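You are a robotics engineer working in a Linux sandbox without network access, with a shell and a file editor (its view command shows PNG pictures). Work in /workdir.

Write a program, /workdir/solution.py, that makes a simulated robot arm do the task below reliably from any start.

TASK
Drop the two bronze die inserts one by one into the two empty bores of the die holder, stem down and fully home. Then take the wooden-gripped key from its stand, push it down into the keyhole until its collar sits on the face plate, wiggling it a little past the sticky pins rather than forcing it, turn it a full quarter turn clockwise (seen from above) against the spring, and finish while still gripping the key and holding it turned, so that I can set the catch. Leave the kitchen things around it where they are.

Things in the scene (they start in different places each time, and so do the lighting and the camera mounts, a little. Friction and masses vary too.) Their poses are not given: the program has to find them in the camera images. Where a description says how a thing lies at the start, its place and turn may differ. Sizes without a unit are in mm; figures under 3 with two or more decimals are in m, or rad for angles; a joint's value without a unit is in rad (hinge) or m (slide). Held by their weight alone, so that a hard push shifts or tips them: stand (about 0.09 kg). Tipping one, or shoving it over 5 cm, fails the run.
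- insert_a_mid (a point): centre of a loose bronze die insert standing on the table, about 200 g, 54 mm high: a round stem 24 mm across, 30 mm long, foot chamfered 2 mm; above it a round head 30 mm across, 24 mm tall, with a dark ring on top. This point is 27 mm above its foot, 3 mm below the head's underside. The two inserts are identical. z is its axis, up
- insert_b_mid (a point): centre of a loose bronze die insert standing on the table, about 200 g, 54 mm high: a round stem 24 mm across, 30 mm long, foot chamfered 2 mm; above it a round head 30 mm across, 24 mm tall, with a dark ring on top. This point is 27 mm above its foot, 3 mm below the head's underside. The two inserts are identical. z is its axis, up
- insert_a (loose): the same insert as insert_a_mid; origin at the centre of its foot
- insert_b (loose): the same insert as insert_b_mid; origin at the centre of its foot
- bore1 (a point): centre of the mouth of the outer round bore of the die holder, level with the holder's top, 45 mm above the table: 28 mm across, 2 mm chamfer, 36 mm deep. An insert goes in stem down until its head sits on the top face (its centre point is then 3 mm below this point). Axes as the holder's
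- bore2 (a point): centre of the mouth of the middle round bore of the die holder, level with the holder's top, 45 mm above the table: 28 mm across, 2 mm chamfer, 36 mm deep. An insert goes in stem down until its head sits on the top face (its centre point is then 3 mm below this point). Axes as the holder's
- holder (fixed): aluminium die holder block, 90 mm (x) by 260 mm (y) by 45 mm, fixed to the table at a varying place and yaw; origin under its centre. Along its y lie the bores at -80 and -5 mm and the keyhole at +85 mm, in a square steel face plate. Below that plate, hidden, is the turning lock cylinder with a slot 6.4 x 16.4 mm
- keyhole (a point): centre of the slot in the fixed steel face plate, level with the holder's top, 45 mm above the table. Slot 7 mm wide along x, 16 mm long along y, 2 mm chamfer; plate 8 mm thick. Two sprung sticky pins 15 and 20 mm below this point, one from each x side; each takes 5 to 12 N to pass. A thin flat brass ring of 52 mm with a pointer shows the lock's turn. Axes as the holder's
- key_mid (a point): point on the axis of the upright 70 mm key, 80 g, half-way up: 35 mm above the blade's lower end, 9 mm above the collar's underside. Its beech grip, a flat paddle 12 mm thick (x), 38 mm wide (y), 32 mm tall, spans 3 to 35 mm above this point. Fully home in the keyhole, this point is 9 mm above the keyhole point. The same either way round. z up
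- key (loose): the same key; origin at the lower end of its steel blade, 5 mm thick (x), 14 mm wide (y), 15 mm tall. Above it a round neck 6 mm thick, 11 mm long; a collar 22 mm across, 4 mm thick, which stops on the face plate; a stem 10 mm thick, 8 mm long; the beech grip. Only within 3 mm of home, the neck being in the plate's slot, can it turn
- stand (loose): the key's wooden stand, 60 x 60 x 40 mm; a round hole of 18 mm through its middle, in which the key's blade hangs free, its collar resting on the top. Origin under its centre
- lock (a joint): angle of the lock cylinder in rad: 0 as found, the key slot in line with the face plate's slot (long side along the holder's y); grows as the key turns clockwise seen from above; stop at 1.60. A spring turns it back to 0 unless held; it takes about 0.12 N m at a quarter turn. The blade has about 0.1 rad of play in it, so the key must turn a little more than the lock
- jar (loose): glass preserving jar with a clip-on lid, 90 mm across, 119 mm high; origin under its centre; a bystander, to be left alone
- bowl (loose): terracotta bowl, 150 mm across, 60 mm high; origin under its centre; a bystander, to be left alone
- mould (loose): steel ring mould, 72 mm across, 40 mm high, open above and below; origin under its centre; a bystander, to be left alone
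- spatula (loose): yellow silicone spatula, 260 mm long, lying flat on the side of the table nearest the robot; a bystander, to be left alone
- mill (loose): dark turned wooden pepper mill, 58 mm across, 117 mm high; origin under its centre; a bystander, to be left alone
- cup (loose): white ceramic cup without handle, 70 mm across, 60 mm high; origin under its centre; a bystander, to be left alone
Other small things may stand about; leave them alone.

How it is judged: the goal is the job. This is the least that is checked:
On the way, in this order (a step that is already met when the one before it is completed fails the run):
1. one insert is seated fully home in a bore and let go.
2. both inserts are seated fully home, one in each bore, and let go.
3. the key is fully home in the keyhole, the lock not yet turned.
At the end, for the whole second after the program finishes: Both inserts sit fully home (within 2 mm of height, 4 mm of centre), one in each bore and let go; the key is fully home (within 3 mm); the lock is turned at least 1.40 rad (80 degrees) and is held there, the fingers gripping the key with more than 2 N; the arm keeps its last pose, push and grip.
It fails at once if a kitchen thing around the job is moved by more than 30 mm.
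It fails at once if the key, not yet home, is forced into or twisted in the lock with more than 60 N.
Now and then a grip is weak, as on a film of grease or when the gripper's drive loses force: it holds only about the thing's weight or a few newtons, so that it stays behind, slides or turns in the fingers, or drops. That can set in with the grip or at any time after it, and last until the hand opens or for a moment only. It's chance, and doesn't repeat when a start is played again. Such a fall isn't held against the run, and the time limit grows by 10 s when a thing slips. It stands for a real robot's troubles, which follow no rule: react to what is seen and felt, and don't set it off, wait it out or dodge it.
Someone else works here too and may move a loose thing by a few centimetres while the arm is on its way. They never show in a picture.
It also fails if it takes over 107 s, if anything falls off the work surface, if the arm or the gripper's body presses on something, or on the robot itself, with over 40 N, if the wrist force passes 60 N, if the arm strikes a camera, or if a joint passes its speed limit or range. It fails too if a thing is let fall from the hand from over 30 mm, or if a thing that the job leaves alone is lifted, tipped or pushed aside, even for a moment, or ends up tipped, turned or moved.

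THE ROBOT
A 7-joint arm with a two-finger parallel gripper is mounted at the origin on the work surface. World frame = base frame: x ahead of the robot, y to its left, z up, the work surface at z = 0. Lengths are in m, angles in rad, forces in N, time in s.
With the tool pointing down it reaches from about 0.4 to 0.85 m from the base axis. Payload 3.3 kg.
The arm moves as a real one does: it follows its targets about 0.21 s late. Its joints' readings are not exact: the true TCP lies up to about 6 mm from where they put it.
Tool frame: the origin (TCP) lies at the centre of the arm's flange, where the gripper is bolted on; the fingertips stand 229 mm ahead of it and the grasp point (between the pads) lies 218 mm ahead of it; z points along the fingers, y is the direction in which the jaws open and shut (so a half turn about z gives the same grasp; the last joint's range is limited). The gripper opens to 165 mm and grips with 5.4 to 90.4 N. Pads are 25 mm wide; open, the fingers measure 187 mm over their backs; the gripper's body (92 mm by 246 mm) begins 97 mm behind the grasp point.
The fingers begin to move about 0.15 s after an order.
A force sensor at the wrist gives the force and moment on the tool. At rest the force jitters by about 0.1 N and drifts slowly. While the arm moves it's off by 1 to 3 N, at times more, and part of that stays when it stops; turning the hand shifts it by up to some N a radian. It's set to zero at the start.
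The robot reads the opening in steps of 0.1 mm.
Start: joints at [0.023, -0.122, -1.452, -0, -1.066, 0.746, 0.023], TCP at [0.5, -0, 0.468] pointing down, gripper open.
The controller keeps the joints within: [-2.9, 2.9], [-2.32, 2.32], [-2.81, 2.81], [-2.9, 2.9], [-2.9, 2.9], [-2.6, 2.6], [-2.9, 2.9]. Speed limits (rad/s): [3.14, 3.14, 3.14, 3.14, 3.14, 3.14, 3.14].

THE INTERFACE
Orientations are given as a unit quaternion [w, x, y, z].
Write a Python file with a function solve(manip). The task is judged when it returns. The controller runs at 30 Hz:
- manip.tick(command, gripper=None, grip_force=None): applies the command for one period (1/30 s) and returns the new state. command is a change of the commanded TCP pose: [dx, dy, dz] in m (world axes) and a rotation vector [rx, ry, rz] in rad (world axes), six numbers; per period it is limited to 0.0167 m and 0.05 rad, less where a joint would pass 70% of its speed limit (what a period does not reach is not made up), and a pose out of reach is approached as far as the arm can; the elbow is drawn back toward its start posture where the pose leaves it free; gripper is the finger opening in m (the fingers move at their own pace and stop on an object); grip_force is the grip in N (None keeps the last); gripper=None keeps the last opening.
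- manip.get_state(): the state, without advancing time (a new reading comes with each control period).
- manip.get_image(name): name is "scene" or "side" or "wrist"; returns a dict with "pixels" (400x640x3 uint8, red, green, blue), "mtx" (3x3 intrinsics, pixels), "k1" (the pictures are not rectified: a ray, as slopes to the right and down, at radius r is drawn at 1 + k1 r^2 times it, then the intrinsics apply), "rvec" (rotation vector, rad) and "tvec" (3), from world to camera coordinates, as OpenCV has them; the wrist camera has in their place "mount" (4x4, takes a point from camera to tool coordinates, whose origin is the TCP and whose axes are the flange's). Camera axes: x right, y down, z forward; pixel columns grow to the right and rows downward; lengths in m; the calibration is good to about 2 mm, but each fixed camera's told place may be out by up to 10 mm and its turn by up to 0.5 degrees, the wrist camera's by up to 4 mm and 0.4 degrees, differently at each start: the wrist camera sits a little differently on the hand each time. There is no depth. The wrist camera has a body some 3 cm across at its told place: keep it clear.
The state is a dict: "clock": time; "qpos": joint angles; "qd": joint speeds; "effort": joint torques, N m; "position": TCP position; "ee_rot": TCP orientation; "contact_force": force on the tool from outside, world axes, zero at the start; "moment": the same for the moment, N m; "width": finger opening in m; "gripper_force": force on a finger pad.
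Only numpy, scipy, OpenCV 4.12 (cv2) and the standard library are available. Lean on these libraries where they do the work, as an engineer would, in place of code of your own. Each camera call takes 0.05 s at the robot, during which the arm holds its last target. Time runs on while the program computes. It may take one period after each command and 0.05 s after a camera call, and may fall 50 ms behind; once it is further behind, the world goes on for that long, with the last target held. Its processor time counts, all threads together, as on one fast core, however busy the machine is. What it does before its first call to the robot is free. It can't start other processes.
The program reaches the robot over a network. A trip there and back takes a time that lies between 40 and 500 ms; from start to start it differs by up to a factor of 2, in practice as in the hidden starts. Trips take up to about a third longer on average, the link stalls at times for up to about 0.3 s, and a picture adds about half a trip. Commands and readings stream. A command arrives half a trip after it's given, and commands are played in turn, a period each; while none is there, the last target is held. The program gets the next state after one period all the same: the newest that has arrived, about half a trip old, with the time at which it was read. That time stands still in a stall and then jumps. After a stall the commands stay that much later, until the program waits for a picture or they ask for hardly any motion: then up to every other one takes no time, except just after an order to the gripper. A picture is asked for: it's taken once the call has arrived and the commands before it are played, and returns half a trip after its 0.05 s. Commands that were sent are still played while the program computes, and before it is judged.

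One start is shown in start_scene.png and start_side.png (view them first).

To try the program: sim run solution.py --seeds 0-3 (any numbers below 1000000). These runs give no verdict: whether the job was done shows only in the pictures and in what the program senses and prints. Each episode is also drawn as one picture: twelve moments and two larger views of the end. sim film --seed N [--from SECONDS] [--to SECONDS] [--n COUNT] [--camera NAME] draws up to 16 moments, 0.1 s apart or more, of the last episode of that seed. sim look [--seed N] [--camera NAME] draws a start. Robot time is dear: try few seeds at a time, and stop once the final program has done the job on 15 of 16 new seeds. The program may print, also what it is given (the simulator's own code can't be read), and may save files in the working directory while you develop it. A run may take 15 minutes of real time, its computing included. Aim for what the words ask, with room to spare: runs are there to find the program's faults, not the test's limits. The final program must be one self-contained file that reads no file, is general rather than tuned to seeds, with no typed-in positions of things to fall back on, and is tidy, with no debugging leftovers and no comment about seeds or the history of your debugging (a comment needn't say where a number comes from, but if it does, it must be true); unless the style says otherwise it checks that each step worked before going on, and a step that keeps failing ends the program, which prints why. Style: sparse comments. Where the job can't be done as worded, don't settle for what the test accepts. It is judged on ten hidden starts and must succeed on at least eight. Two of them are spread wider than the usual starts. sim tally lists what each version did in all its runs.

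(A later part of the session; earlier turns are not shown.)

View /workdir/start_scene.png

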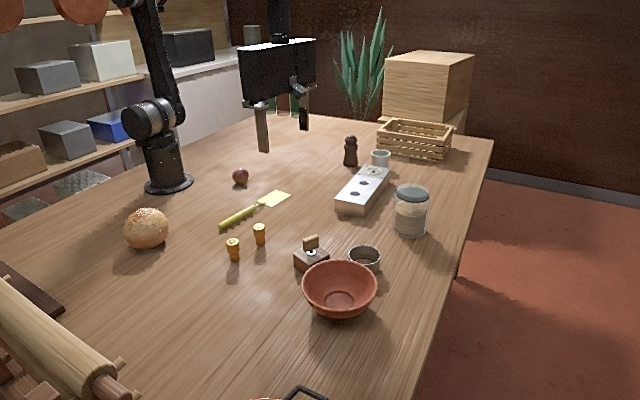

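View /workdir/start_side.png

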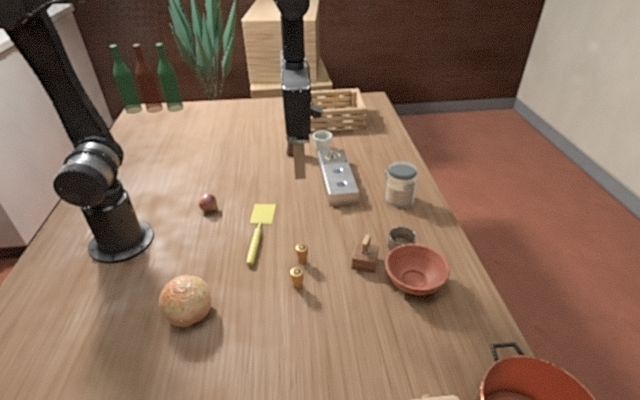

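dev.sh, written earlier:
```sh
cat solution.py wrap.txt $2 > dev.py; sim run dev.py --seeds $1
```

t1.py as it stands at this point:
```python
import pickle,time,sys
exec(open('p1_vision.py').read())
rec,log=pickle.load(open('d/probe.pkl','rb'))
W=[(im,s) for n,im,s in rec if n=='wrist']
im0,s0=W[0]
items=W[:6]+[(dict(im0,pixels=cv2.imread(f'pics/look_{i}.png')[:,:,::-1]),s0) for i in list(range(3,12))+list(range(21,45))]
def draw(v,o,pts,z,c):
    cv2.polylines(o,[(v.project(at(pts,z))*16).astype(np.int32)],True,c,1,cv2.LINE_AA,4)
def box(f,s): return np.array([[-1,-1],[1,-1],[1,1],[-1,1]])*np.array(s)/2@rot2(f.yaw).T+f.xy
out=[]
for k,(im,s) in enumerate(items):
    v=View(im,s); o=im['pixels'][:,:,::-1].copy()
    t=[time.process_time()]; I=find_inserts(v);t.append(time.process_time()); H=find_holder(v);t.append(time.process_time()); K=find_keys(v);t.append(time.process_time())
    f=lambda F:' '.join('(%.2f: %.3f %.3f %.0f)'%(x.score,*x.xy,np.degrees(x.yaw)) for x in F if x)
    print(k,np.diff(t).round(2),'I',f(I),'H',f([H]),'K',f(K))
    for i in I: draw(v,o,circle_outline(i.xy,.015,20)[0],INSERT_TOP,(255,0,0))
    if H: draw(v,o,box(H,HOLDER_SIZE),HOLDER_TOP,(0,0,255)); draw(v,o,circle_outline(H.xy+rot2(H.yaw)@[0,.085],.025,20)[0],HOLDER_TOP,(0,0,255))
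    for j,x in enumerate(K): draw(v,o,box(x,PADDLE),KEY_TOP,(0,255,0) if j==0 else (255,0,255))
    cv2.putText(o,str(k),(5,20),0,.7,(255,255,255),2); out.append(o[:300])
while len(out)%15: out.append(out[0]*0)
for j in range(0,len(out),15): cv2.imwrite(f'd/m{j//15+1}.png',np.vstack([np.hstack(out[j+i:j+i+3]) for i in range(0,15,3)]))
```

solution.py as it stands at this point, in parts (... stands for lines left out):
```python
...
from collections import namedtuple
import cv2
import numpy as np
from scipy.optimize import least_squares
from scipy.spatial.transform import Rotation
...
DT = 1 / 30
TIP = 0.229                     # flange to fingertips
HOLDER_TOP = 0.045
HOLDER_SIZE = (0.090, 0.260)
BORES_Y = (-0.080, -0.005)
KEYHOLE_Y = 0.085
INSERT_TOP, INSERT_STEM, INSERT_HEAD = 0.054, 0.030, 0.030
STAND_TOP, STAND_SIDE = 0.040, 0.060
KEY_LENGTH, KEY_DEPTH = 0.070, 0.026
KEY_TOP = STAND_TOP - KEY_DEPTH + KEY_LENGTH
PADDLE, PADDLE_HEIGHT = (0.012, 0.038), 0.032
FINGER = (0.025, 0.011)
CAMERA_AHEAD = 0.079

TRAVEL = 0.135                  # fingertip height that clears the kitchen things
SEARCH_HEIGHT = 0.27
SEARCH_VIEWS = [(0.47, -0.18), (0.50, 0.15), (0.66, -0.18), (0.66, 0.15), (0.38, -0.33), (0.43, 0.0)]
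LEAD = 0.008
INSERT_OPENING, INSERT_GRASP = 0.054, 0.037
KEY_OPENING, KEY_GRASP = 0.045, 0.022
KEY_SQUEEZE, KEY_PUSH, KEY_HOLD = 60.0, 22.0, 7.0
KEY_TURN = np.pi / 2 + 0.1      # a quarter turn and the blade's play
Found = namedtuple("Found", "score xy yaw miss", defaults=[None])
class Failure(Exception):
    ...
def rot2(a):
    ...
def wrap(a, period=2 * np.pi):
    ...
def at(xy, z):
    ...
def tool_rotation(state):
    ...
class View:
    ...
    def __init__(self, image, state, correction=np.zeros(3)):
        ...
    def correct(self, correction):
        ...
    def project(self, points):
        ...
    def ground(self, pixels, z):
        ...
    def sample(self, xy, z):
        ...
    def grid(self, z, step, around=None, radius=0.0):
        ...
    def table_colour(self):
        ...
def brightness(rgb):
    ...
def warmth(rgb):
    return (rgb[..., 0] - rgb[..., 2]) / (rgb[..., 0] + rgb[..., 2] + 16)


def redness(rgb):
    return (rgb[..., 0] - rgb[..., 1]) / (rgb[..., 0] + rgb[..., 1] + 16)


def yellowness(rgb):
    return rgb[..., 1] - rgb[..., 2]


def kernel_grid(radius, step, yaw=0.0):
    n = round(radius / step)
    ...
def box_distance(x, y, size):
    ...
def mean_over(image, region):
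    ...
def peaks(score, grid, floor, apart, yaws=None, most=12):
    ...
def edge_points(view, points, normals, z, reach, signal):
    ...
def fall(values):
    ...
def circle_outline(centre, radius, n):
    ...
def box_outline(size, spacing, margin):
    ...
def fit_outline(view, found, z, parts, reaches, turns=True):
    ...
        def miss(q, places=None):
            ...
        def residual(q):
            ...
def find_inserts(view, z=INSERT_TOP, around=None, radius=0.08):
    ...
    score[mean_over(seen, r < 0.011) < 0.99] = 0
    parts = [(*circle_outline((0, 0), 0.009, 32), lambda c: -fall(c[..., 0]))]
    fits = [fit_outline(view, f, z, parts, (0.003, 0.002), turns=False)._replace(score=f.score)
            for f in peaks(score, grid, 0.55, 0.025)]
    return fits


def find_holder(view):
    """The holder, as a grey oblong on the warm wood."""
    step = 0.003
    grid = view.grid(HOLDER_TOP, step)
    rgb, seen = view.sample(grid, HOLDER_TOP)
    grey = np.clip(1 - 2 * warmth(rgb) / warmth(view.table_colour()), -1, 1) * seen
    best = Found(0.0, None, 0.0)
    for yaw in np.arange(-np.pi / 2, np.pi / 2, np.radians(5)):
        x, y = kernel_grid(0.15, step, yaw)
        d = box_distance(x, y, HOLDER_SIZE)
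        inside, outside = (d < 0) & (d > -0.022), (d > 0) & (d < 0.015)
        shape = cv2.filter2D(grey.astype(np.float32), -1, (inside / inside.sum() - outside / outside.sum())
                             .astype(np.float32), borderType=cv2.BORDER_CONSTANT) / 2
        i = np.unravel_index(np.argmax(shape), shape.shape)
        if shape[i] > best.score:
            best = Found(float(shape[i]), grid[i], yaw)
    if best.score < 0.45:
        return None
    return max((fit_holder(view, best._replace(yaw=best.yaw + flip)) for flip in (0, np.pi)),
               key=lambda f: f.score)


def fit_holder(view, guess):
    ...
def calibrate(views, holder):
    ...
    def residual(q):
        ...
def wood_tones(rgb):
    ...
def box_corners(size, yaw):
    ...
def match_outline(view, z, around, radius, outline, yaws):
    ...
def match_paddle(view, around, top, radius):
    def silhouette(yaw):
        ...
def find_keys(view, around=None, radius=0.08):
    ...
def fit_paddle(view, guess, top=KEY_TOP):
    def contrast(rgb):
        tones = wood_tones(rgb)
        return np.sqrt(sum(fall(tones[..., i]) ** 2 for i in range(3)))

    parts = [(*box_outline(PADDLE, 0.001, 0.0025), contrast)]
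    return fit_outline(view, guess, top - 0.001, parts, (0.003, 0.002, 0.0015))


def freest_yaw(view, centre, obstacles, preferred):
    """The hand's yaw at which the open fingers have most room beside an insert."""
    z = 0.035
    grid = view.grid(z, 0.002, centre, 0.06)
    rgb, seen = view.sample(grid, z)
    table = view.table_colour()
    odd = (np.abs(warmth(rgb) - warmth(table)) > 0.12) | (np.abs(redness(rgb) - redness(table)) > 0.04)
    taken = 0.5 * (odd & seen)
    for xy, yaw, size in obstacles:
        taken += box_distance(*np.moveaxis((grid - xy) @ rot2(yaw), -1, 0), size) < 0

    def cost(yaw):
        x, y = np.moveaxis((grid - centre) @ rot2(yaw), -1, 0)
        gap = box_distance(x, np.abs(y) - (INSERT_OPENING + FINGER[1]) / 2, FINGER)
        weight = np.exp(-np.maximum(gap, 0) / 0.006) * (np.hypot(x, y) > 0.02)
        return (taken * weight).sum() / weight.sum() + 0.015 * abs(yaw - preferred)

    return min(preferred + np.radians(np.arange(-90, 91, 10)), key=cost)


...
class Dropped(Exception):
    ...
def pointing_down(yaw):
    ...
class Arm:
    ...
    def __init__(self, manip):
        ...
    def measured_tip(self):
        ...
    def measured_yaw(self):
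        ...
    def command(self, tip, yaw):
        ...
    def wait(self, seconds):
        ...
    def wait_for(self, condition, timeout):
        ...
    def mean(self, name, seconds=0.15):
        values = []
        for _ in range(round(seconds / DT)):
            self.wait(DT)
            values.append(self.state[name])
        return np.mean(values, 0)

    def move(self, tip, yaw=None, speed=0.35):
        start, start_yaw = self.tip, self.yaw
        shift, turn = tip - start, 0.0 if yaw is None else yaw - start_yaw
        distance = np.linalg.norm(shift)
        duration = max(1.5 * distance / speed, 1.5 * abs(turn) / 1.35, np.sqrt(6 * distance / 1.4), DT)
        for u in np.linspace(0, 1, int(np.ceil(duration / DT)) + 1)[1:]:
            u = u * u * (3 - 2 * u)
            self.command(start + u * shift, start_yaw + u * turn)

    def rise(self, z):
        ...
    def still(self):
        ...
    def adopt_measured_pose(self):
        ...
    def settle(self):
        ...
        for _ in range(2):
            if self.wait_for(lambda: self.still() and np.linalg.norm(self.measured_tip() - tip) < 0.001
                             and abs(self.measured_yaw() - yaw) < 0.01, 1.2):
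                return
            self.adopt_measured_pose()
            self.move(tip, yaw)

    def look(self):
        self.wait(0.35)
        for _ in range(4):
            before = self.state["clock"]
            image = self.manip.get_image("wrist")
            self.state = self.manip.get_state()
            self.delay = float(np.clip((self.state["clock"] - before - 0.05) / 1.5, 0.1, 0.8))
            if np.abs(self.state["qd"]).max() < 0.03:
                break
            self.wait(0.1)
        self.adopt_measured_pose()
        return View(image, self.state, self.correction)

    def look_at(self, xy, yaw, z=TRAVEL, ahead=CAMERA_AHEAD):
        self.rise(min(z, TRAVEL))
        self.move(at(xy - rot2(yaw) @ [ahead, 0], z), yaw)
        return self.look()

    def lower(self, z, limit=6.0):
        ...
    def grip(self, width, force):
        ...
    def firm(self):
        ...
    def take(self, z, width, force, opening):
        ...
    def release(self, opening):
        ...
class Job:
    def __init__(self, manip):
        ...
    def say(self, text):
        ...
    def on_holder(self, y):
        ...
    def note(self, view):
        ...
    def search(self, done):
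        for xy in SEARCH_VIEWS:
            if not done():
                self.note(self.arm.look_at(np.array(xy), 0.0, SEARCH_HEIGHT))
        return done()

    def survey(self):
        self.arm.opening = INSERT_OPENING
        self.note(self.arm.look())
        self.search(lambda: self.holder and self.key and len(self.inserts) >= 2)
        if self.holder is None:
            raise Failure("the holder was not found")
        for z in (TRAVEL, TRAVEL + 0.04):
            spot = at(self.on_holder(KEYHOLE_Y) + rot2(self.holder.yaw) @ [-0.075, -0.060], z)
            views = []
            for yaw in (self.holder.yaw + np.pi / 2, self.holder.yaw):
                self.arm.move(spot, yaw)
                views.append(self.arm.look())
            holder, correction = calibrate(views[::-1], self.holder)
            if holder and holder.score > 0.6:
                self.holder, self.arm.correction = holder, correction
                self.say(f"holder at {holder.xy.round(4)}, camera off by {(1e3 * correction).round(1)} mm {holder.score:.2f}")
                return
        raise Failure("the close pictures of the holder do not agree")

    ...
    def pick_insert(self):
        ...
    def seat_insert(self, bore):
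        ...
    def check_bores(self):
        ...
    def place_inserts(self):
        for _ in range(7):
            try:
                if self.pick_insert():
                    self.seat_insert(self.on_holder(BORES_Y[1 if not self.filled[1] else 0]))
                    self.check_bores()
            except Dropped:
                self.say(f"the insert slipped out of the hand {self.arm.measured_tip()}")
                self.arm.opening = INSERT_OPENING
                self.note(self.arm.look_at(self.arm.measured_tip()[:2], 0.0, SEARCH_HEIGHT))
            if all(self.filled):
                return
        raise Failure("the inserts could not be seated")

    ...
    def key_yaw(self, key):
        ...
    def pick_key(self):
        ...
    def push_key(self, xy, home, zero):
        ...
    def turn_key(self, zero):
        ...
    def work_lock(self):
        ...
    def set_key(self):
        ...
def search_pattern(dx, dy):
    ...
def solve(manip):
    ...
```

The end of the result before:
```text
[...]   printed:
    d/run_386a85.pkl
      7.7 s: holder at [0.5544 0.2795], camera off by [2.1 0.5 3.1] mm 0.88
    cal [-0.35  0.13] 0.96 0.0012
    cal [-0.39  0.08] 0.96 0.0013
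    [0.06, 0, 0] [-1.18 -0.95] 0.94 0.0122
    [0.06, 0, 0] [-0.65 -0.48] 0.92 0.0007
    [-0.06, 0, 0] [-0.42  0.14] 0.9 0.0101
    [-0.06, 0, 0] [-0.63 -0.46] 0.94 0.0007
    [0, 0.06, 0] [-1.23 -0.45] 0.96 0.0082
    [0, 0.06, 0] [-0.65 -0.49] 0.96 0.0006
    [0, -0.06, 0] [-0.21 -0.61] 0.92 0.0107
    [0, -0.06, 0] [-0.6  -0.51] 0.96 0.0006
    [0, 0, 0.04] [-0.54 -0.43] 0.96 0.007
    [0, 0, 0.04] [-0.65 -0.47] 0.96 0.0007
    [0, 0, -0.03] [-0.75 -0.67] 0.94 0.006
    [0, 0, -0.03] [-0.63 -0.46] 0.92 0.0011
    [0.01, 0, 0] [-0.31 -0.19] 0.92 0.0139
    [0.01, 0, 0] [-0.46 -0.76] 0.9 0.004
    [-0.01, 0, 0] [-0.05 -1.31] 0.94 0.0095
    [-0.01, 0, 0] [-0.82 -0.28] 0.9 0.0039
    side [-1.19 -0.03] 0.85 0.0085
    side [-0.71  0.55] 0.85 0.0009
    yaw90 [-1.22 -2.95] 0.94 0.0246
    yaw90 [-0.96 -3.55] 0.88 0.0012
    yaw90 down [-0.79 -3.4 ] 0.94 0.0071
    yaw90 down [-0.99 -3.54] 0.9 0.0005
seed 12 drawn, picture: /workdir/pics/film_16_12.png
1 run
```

```bash
cd /workdir; cat > t3.py <<'E'
import pickle,sys
exec(open('solution.py').read())
np.set_printoptions(precision=4,suppress=True,linewidth=200)
rec,log=pickle.load(open('d/run_386a85.pkl','rb'))
corr=np.array([2.1,.5,3.1])*1e-3; H=Found(1,np.array([.5544,.2795]),-.187)
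T=[]
for i in (2,3,7,23,25,27):
    n,im,s=rec[i]; v=View(im,s,corr); f=fit_holder(v,H); print(i,s['qpos'],s['position'],f[:3],f.xy+rot2(f.yaw)@[0,.085])
    o=im['pixels'][:,:,::-1].copy()
    for pts in (box_corners(HOLDER_SIZE,H.yaw)+H.xy,circle_outline(H.xy+rot2(H.yaw)@[0,.085],.025,30)[0]):
        cv2.polylines(o,[(v.project(at(pts,.045))*16).astype(np.int32)],True,(0,0,255),1,cv2.LINE_AA,4)
    T.append(o)
cv2.imwrite('d/m1.png',np.vstack([np.hstack(T[:3]),np.hstack(T[3:])]))
print(im['mtx'],im['k1'],im['mount'])
E
python3 t3.py
```

View /workdir/d/m1.png

```text
2 [ 0.6006  0.089  -1.4512  0.0005 -0.938   0.6637 -0.7836] [0.4867 0.3195 0.3647] (0.4418604651162791, array([0.5542, 0.2795]), -0.1866938697429384) [0.57  0.363]
3 [ 0.6048  0.0977 -1.4442  0.0001 -0.9359  0.6642  0.7834] [0.4881 0.3233 0.3636] (0.7267441860465116, array([0.5545, 0.2795]), -0.18355398262330055) [0.57   0.3631]
7 [ 0.656   0.1604 -1.3786  0.0001 -0.9155  0.6871  0.6569] [0.491  0.3633 0.364 ] (0.7383720930232558, array([0.5545, 0.2793]), -0.1825360915032496) [0.57   0.3629]
23 [ 0.4729  0.0001 -1.5387  0.     -0.9739  0.6289  0.4741] [0.4911 0.2382 0.364 ] (0.6686046511627907, array([0.5541, 0.2798]), -0.186339017214454) [0.5699 0.3634]
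25 [ 0.4807  0.2253 -1.3092  0.     -0.8926  0.7145 -1.0882] [0.5701 0.2842 0.364 ] (0.4127906976744186, array([0.5541, 0.2761]), -0.18261209078704035) [0.5696 0.3597]
27 [ 0.4807  0.2253 -1.309   0.     -0.8928  0.7144 -1.0881] [0.5701 0.2842 0.364 ] (0.38953488372093026, array([0.5541, 0.2761]), -0.1830072301594446) [0.5695 0.3597]
[[299.1526   0.     318.2027]
 [  0.     299.1526 200.4268]
 [  0.       0.       1.    ]] -0.00867659567482608 [[ 0.0004  0.9703  0.242  -0.0791]
 [-1.      0.0003  0.0007 -0.0032]
 [ 0.0006 -0.242   0.9703  0.0203]
 [ 0.      0.      0.      1.    ]]
```

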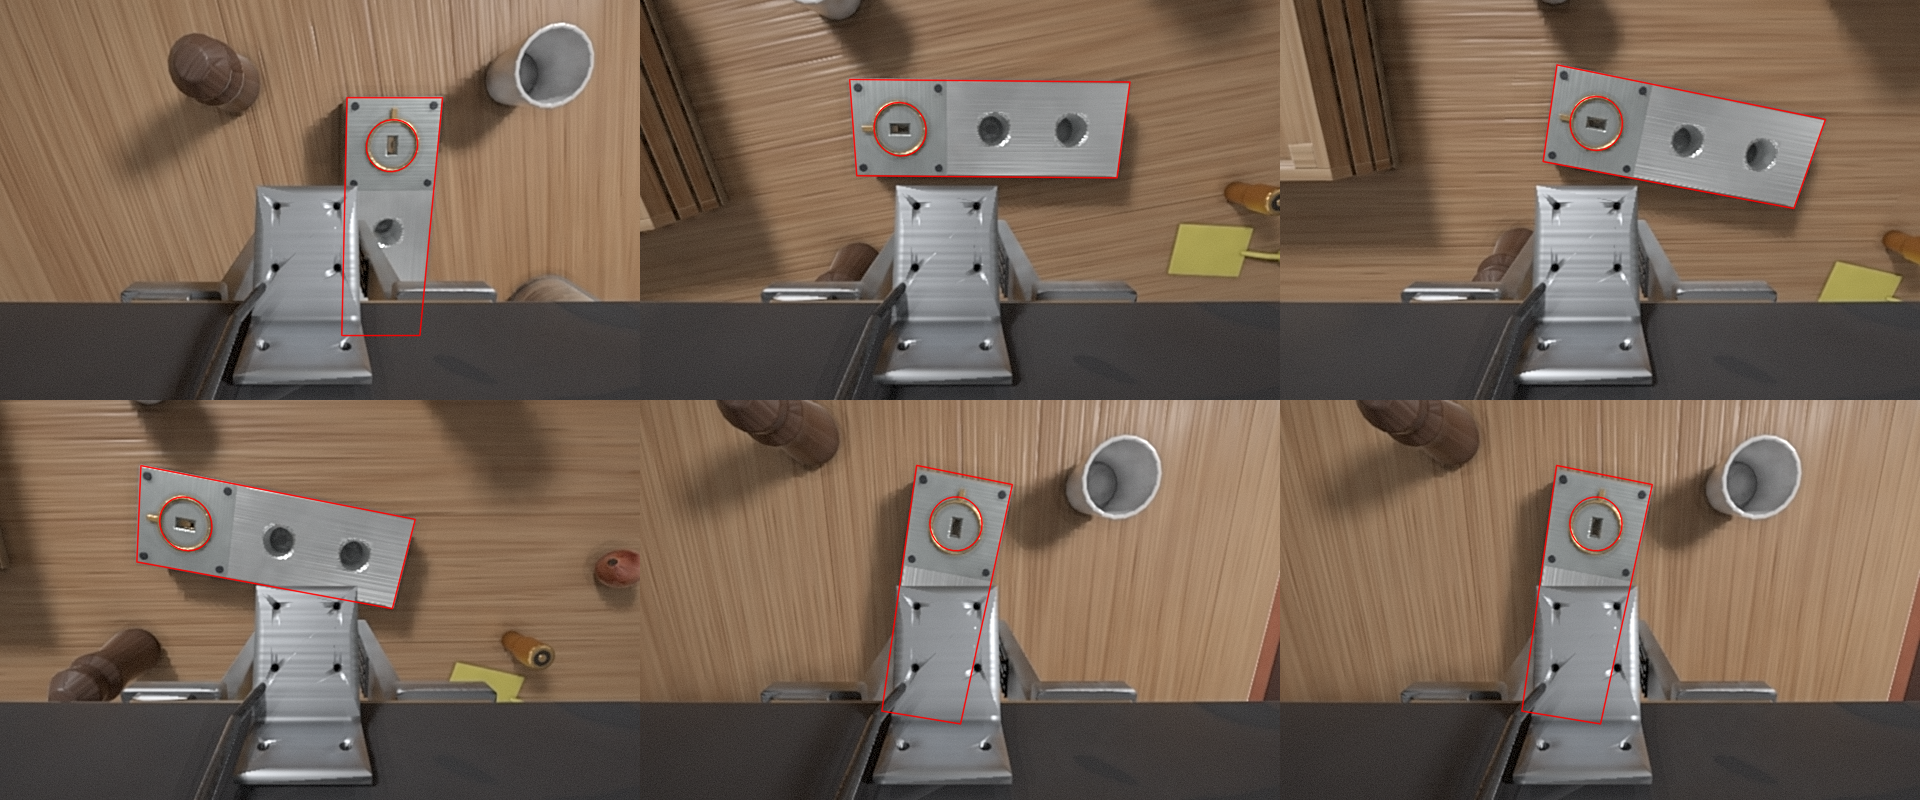

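```bash
cd /workdir; python3 - <<'E'
s=open('solution.py').read()
def rep(a,b):
    global s
    assert s.count(a)==1,(a,s.count(a)); s=s.replace(a,b)
a=s.index("    def move(self"); b=s.index("    def rise(")
s=s[:a]+'''    def move(self, tip, yaw=None):
        """A smooth straight move, slowed down while a grip is weak."""
        start, start_yaw = self.tip, self.yaw
        shift, turn = tip - start, 0.0 if yaw is None else yaw - start_yaw
        distance = np.linalg.norm(shift)
        duration = max(distance / 0.24, abs(turn) / 0.75, 1.15 * distance ** (1 / 3), DT)
        t, pace = 0.0, 1.0
        while t < 1:
            pace = max(pace - 0.05, 0.5) if self.holding and not self.firm() else min(pace + 0.05, 1.0)
            t = min(t + pace * DT / duration, 1.0)
            u = t ** 3 * (10 - 15 * t + 6 * t * t)
            self.command(start + u * shift, start_yaw + u * turn)

'''+s[b:]
rep('''    def look(self):
        self.wait(0.35)
        for _ in range(4):''','''    def look(self, precise=True):
        """A picture from rest: one taken on the move does not match the joint readings."""
        self.wait(0.45 if precise else 0.2)
        for _ in range(5):''')
rep('''max() < 0.03:
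                break
            self.wait(0.1)
        self.adopt_measured_pose()''','''max() < (0.004 if precise else 0.04):
                break
        if self.still():
            self.adopt_measured_pose()''')
rep("z=TRAVEL, ahead=CAMERA_AHEAD):","z=TRAVEL, precise=True):")
rep('''[ahead, 0], z), yaw)
        return self.look()''','''[CAMERA_AHEAD, 0], z), yaw)
        return self.look(precise)''')
rep("0.0, SEARCH_HEIGHT))\n        return done()","0.0, SEARCH_HEIGHT, precise=False))\n        return done()")
rep("self.note(self.arm.look())","self.note(self.arm.look(precise=False))")
open('solution.py','w').write(s)
E
cat > ex2.txt <<'E'

def _solve(manip):
    job=Job(manip); job.survey(); arm=job.arm; rng=np.random.default_rng()
    def drop(target,yaw):
        arm.rise(TRAVEL); cmd=arm.command; n=[0]; k=int(rng.uniform(.1,.9)*30*np.linalg.norm(target-arm.tip[:2])/.24)
        def c(*a):
            n[0]+=1
            if n[0]==k: arm.opening=.045; arm.holding=None; print('drop',arm.tip)
            cmd(*a)
        arm.command=c; arm.move(at(target,TRAVEL),yaw); arm.command=cmd
        arm.look_at(np.array([.52,.0]),0.,SEARCH_HEIGHT); arm.look()
    for i in range(2):
        if job.pick_insert(): drop(job.on_holder(BORES_Y[i]),0.)
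    if job.pick_key(): drop(job.on_holder(KEYHOLE_Y),1.5)
E
sh dev.sh 13-15 ex2.txt | cut -c1-200
```

```text
seed 13: ran (41.88 s, 0.24 s of it while the program computed)
  peaks (forces smoothed over 0.04 s; joint_speed as a share of its limit): {'wrist_N': 4.42, 'joint_speed': 0.55}; upsets: ['insert_a was moved 32 mm at 7.3 s']
  printed:
    d/run_370ffd.pkl
      6.0 s: holder at [0.5206 0.1799], camera off by [-0.   2.3  3.2] mm 0.90
      8.6 s: insert at [ 0.5749 -0.1779], expected [ 0.5756 -0.1814]
    drop [0.51632578 0.07333138 0.135     ]
     18.6 s: insert at [ 0.4695 -0.2752], expected [ 0.4868 -0.2523]
    drop [0.50697046 0.05900111 0.135     ]
     30.4 s: key (0.635971558673228, array([ 0.68439444, -0.20758448]), -0.10471975511965978) fit (0.7976190476190477, array([ 0.68428471, -0.20796599]), -0.1053394028935005) eye [ 0.68714575 -0.21110
    drop [ 0.63077614 -0.04212585  0.135     ]
seed 14: ran (42.98 s, 0.57 s of it while the program computed)
  peaks (forces smoothed over 0.04 s; joint_speed as a share of its limit): {'wrist_N': 4.43, 'joint_speed': 0.57}
  printed:
    d/run_3158ac.pkl
      8.2 s: holder at [0.6703 0.0629], camera off by [-2.2  0.2  1.3] mm 0.91
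     10.0 s: insert at [ 0.5135 -0.0803], expected [ 0.5115 -0.0789]
    drop [ 0.6327792  -0.03579755  0.135     ]
     20.2 s: insert at [ 0.5078 -0.3451], expected [ 0.5069 -0.3443]
    drop [0.65813747 0.02518194 0.135     ]
     31.9 s: key (0.6151503446580519, array([ 0.57510966, -0.20452721]), -0.10471975511965978) fit (0.9523809523809523, array([ 0.57541575, -0.20456027]), -0.16134904582753543) eye [ 0.57846934 -0.201
    drop [0.63539389 0.07321711 0.135     ]
seed 15: ran (45.54 s, 0.41 s of it while the program computed)
  peaks (forces smoothed over 0.04 s; joint_speed as a share of its limit): {'wrist_N': 3.68, 'joint_speed': 0.43}
  printed:
    d/run_f78734.pkl
      6.0 s: holder at [0.5475 0.2843], camera off by [-1.  -4.2  2.6] mm 0.81
      8.9 s: insert at [ 0.5532 -0.1182], expected [ 0.5517 -0.1139]
    drop [ 0.55302889 -0.11552995  0.135     ]
     20.0 s: insert at [ 0.4277 -0.4391], expected [ 0.4268 -0.4357]
    drop [0.54127889 0.2498753  0.135     ]
     32.8 s: key (0.644010110978126, array([ 0.70140667, -0.15558397]), 0.7330382858376184) fit (0.7857142857142857, array([ 0.70119596, -0.15527639]), 0.7633139057567886) eye [ 0.69744379 -0.15592762
    drop [0.64379699 0.07228451 0.135     ]
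seed 13 drawn, picture: /workdir/pics/film_19_13.png
seed 14 drawn, picture: /workdir/pics/film_19_14.png
seed 15 drawn, picture: /workdir/pics/film_19_15.png
3 run
```

```bash
cd /workdir; python3 - <<'E'
import pickle,cv2,numpy as np
T=[]
for f in ('370ffd','3158ac','f78734'):
    rec,log=pickle.load(open(f'd/run_{f}.pkl','rb'))
    r=[im['pixels'][:310,:,::-1] for n,im,s in rec if s['position'][2]>.48 and s['clock']>10]
    print(len(r)); T.append(np.hstack([r[1],r[len(r)//2],r[-1]]))
cv2.imwrite('d/m1.png',np.vstack(T))
E
```

View /workdir/d/m1.png

```text
8
8
7
```

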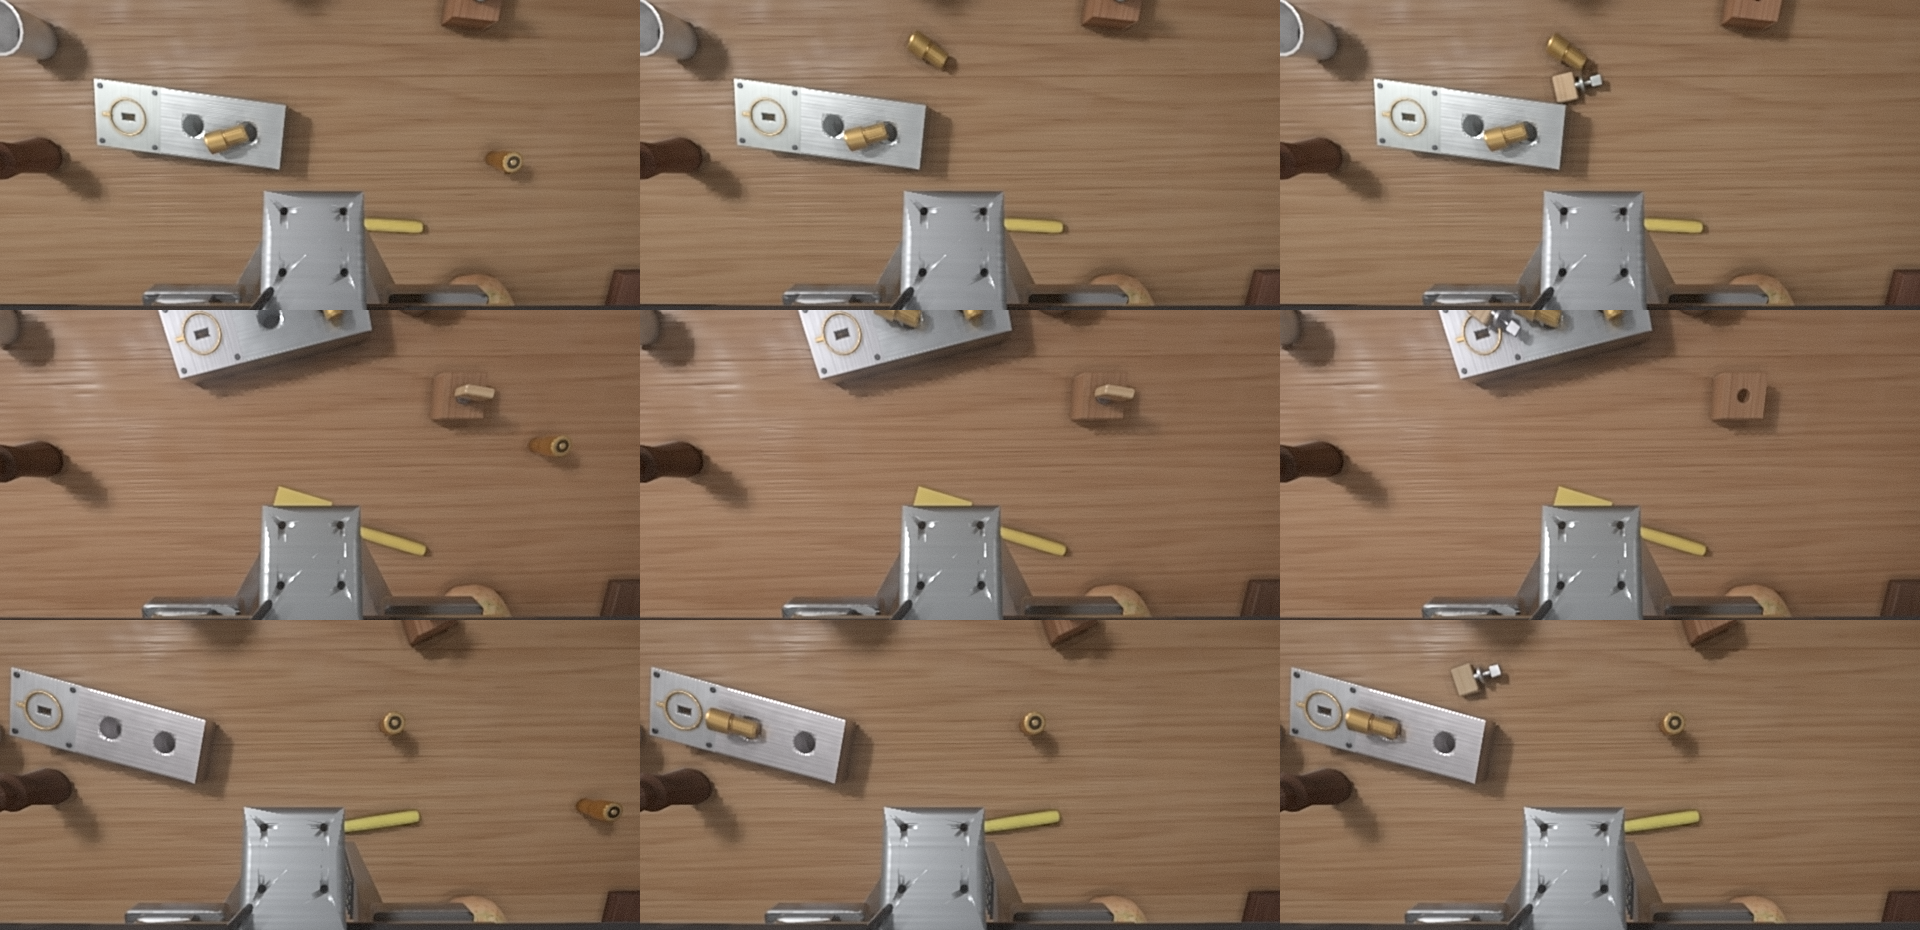

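```bash
cd /workdir; python3 - <<'E'
s=open('solution.py').read()
def rep(a,b):
    global s
    assert s.count(a)==1,(a,s.count(a)); s=s.replace(a,b)
a=s.index("def freest_yaw")
s=s[:a].rstrip()+"\n"
rep("def find_holder(view):",'''def find_lying(view, base, around=None, radius=0.05):
    """Inserts on their side on the level `base`, by their bronze outline. Yaw points to the head."""
    def bronze(rgb):
        gain = goldness(rgb) - goldness(view.table_colour())
        return np.clip((gain - 0.04) / 0.08, 0, 1) * (redness(rgb) > 0.05)

    z, step = base + 0.014, 0.002 if around is None else 0.001
    grid = view.grid(z, step, around, radius + 0.035)
    rgb, seen = view.sample(grid, z)
    image, yaws, scores = bronze(rgb) * seen, np.radians(np.arange(-180, 180, 10)), []
    for yaw in yaws:
        x, y = kernel_grid(0.036, step, yaw)
        d = np.minimum(box_distance(x, y, (INSERT_TOP, 0.024)),
                       box_distance(x - HEAD_OFFSET, y, (INSERT_TOP - INSERT_STEM, INSERT_HEAD)))
        scores.append(mean_over(image, (d < 0) & (d > -0.005)) - mean_over(image, (d > 0) & (d < 0.005)))
    return peaks(np.max(scores, 0), grid, 0.42, 0.04, yaws[np.argmax(scores, 0)])


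def find_holder(view):''')
rep("def yellowness(rgb):",'''def goldness(rgb):
    return (rgb[..., 1] - rgb[..., 2]) / (rgb[..., 1] + rgb[..., 2] + 16)


def yellowness(rgb):''')
rep("STAND_TOP, STAND_SIDE =","HEAD_OFFSET = 0.015             # from an insert's middle to the middle of its head\nSTAND_TOP, STAND_SIDE =")
open('p1_vision.py','w').write(s)
E
cat > t4.py <<'E'
import pickle,time
exec(open('p1_vision.py').read())
T=[]
for f in ('370ffd','3158ac','f78734'):
    rec,log=pickle.load(open(f'd/run_{f}.pkl','rb'))
    r=[(im,s) for n,im,s in rec if s['position'][2]>.48 and s['clock']>10]
    for im,s in (r[1],r[len(r)//2],r[-1]):
        v=View(im,s); o=im['pixels'][:310,:,::-1].copy()
        for base,c in ((0,(0,255,0)),(.045,(0,0,255))):
            t=time.process_time();L=find_lying(v,base); t=time.process_time()-t
            L2=[find_lying(v,base,x.xy,.01) for x in L]
            print(f,base,round(t,2),[(round(x.score,2),x.xy.round(3),round(np.degrees(x.yaw))) for x in L],[(round(x[0].score,2),round(np.degrees(x[0].yaw))) for x in L2 if x])
            for x in [x[0] for x in L2 if x]:
                P=np.array([[-27,-12],[3,-12],[3,-15],[27,-15],[27,15],[3,15],[3,12],[-27,12]])*1e-3@rot2(x.yaw).T+x.xy
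                cv2.polylines(o,[(v.project(at(P,base+.014))*16).astype(np.int32)],True,c,1,cv2.LINE_AA,4)
        T.append(o)
cv2.imwrite('d/m1.png',np.vstack([np.hstack(T[i:i+3]) for i in (0,3,6)]))
E
python3 t4.py
```

View /workdir/d/m1.png

```text
370ffd 0 0.81 [] []
370ffd 0.045 0.64 [] []
370ffd 0 0.78 [(0.52, array([0.623, 0.04 ]), 60)] [(0.52, 60)]
370ffd 0.045 0.7 [(0.47, array([0.61 , 0.036]), -130)] [(0.48, -130)]
370ffd 0 0.83 [(0.48, array([0.622, 0.042]), 60)] [(0.49, 60)]
370ffd 0.045 0.74 [(0.46, array([0.609, 0.038]), -130)] [(0.48, -130)]
3158ac 0 0.73 [] []
3158ac 0.045 0.66 [] []
3158ac 0 0.73 [] []
3158ac 0.045 0.64 [] []
3158ac 0 0.73 [] []
3158ac 0.045 0.57 [] []
f78734 0 0.72 [(0.57, array([ 0.425, -0.438]), -100)] [(0.57, -100)]
f78734 0.045 0.66 [(0.54, array([ 0.432, -0.4  ]), -100)] [(0.55, -100)]
f78734 0 0.75 [] []
f78734 0.045 0.58 [] []
f78734 0 0.64 [] []
f78734 0.045 0.63 [] []
```

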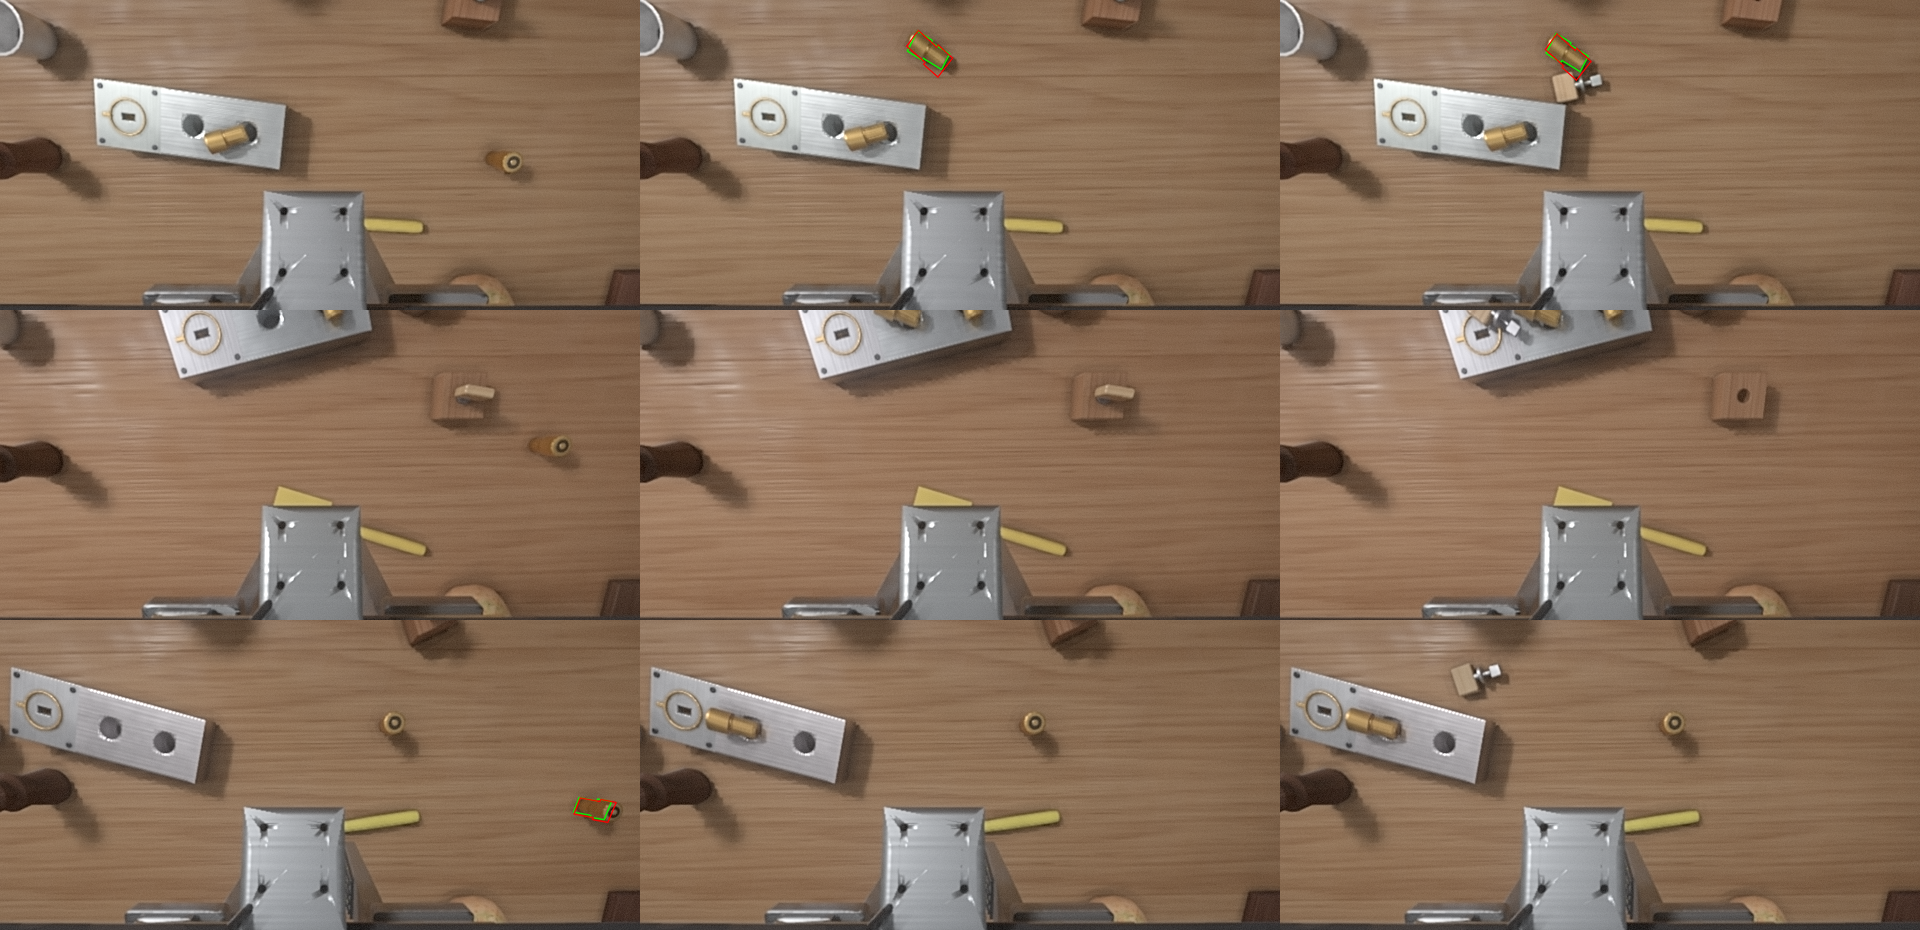

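```bash
cd /workdir; python3 - <<'E'
s=open('p1_vision.py').read()
a=s.index("def find_lying"); b=s.index("def find_holder(view)")
s=s[:a]+s[b:]
s+='''

def find_bronze(view):
    """Patches of bronze of about an insert's size, however it lies."""
    step, z = 0.002, 0.03
    grid = view.grid(z, step)
    rgb, seen = view.sample(grid, z)
    gain = goldness(rgb) - goldness(view.table_colour())
    bronze = np.clip((gain - 0.015) / 0.06, 0, 1) * (redness(rgb) > 0.05) * (rgb[..., 1] > 45) * seen
    r = np.hypot(*kernel_grid(0.05, step))
    return peaks(mean_over(bronze, r < 0.02) - 2 * mean_over(bronze, (r > 0.036) & (r < 0.05)), grid, 0.25, 0.05)


def find_lying(view, base, around):
    """An insert on its side on the level `base`. Its yaw points from foot to head."""
    half = np.array([(-27, 12), (3, 12), (3, 15), (27, 15)]) * 1e-3
    profile = np.vstack([half, half[::-1] * (1, -1)])
    score, yaws, places = match_outline(view, base + 0.014, around, 0.03, lambda yaw: profile @ rot2(yaw).T,
                                        np.radians(np.arange(-180, 180, 6)))
    return next(iter(peaks(score, places, 0.38, 1.0, yaws)), None)
'''
open('p1_vision.py','w').write(s)
t=open('t4.py').read()
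a=t.index("        for base"); b=t.index("        T.append")
t=t[:a]+'''        for B in find_bronze(v):
            xy=v.ground(v.project(at(B.xy,.03)),.059)[0]; cold=warmth(v.sample(v.grid(.045,.004,xy,.04),.045)[0])
            base=.045 if np.median(cold)<.2 else 0
            x=find_lying(v,base,B.xy); print(f,B[:2],base,x)
            cv2.circle(o,v.project(at(B.xy,.03)).astype(int),30,(255,0,0))
            if x:
                P=np.array([[-27,-12],[3,-12],[3,-15],[27,-15],[40,0],[27,15],[3,15],[3,12],[-27,12]])*1e-3@rot2(x.yaw).T+x.xy
                cv2.polylines(o,[(v.project(at(P,base+.014))*16).astype(np.int32)],True,(0,255,0),1,cv2.LINE_AA,4)
'''+t[b:]
open('t4.py','w').write(t)
E
python3 t4.py
```

View /workdir/d/m1.png

```text
370ffd (0.666494607925415, array([ 0.47041444, -0.27491648])) 0 Found(score=0.5108418844960219, xy=array([ 0.46941444, -0.28791648]), yaw=-1.7802358370342162, miss=None)
370ffd (0.6089819669723511, array([0.50041444, 0.13908352])) 0.045 Found(score=0.6775340204653533, xy=array([0.50341444, 0.12408352]), yaw=1.8849555921538759, miss=None)
370ffd (0.26071852445602417, array([ 0.65241444, -0.19691648])) 0 Found(score=0.4015139171055385, xy=array([ 0.67841444, -0.22691648]), yaw=-1.5707963267948966, miss=None)
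370ffd (0.7680132985115051, array([0.62032887, 0.03900656])) 0 Found(score=0.6074646843804253, xy=array([0.62432887, 0.04000656]), yaw=1.0471975511965976, miss=None)
370ffd (0.5778844952583313, array([0.50432887, 0.13900656])) 0.045 Found(score=0.6906619861813411, xy=array([0.50632887, 0.12400656]), yaw=1.7802358370342162, miss=None)
370ffd (0.7653853297233582, array([0.61855676, 0.04075593])) 0 Found(score=0.586381647321913, xy=array([0.62055676, 0.04175593]), yaw=1.0471975511965976, miss=None)
370ffd (0.6088232398033142, array([0.50455676, 0.14075593])) 0.045 Found(score=0.6886973936864935, xy=array([0.50655676, 0.12375593]), yaw=1.7802358370342162, miss=None)
3158ac (0.7393065094947815, array([ 0.5064502 , -0.34064334])) 0 Found(score=0.43291742930155314, xy=array([ 0.5074502 , -0.34064334]), yaw=-1.6755160819145565, miss=None)
3158ac (0.2923550009727478, array([0.67464055, 0.06970194])) 0.045 Found(score=0.38444699181450737, xy=array([0.64464055, 0.08570194]), yaw=-2.0943951023931953, miss=None)
f78734 (0.7985389828681946, array([ 0.42432536, -0.4332819 ])) 0 Found(score=0.5953294718923744, xy=array([ 0.42632536, -0.4382819 ]), yaw=-1.7802358370342162, miss=None)
f78734 (0.4786785840988159, array([ 0.54832536, -0.1092819 ])) 0 None
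f78734 (0.30911287665367126, array([ 0.41232536, -0.1452819 ])) 0 None
f78734 (0.4766586422920227, array([0.554236  , 0.33294202])) 0.045 Found(score=0.49933043871920535, xy=array([0.552236  , 0.30994202]), yaw=1.361356816555577, miss=None)
f78734 (0.4695553481578827, array([ 0.550236  , -0.10905798])) 0 None
f78734 (0.31719496846199036, array([ 0.412236  , -0.14505798])) 0 None
f78734 (0.4879414439201355, array([0.55437781, 0.33071959])) 0.045 Found(score=0.49902484168304256, xy=array([0.55137781, 0.30671959]), yaw=1.361356816555577, miss=None)
f78734 (0.46829161047935486, array([ 0.54837781, -0.10928041])) 0 None
f78734 (0.3130757808685303, array([ 0.41237781, -0.14528041])) 0 None
```

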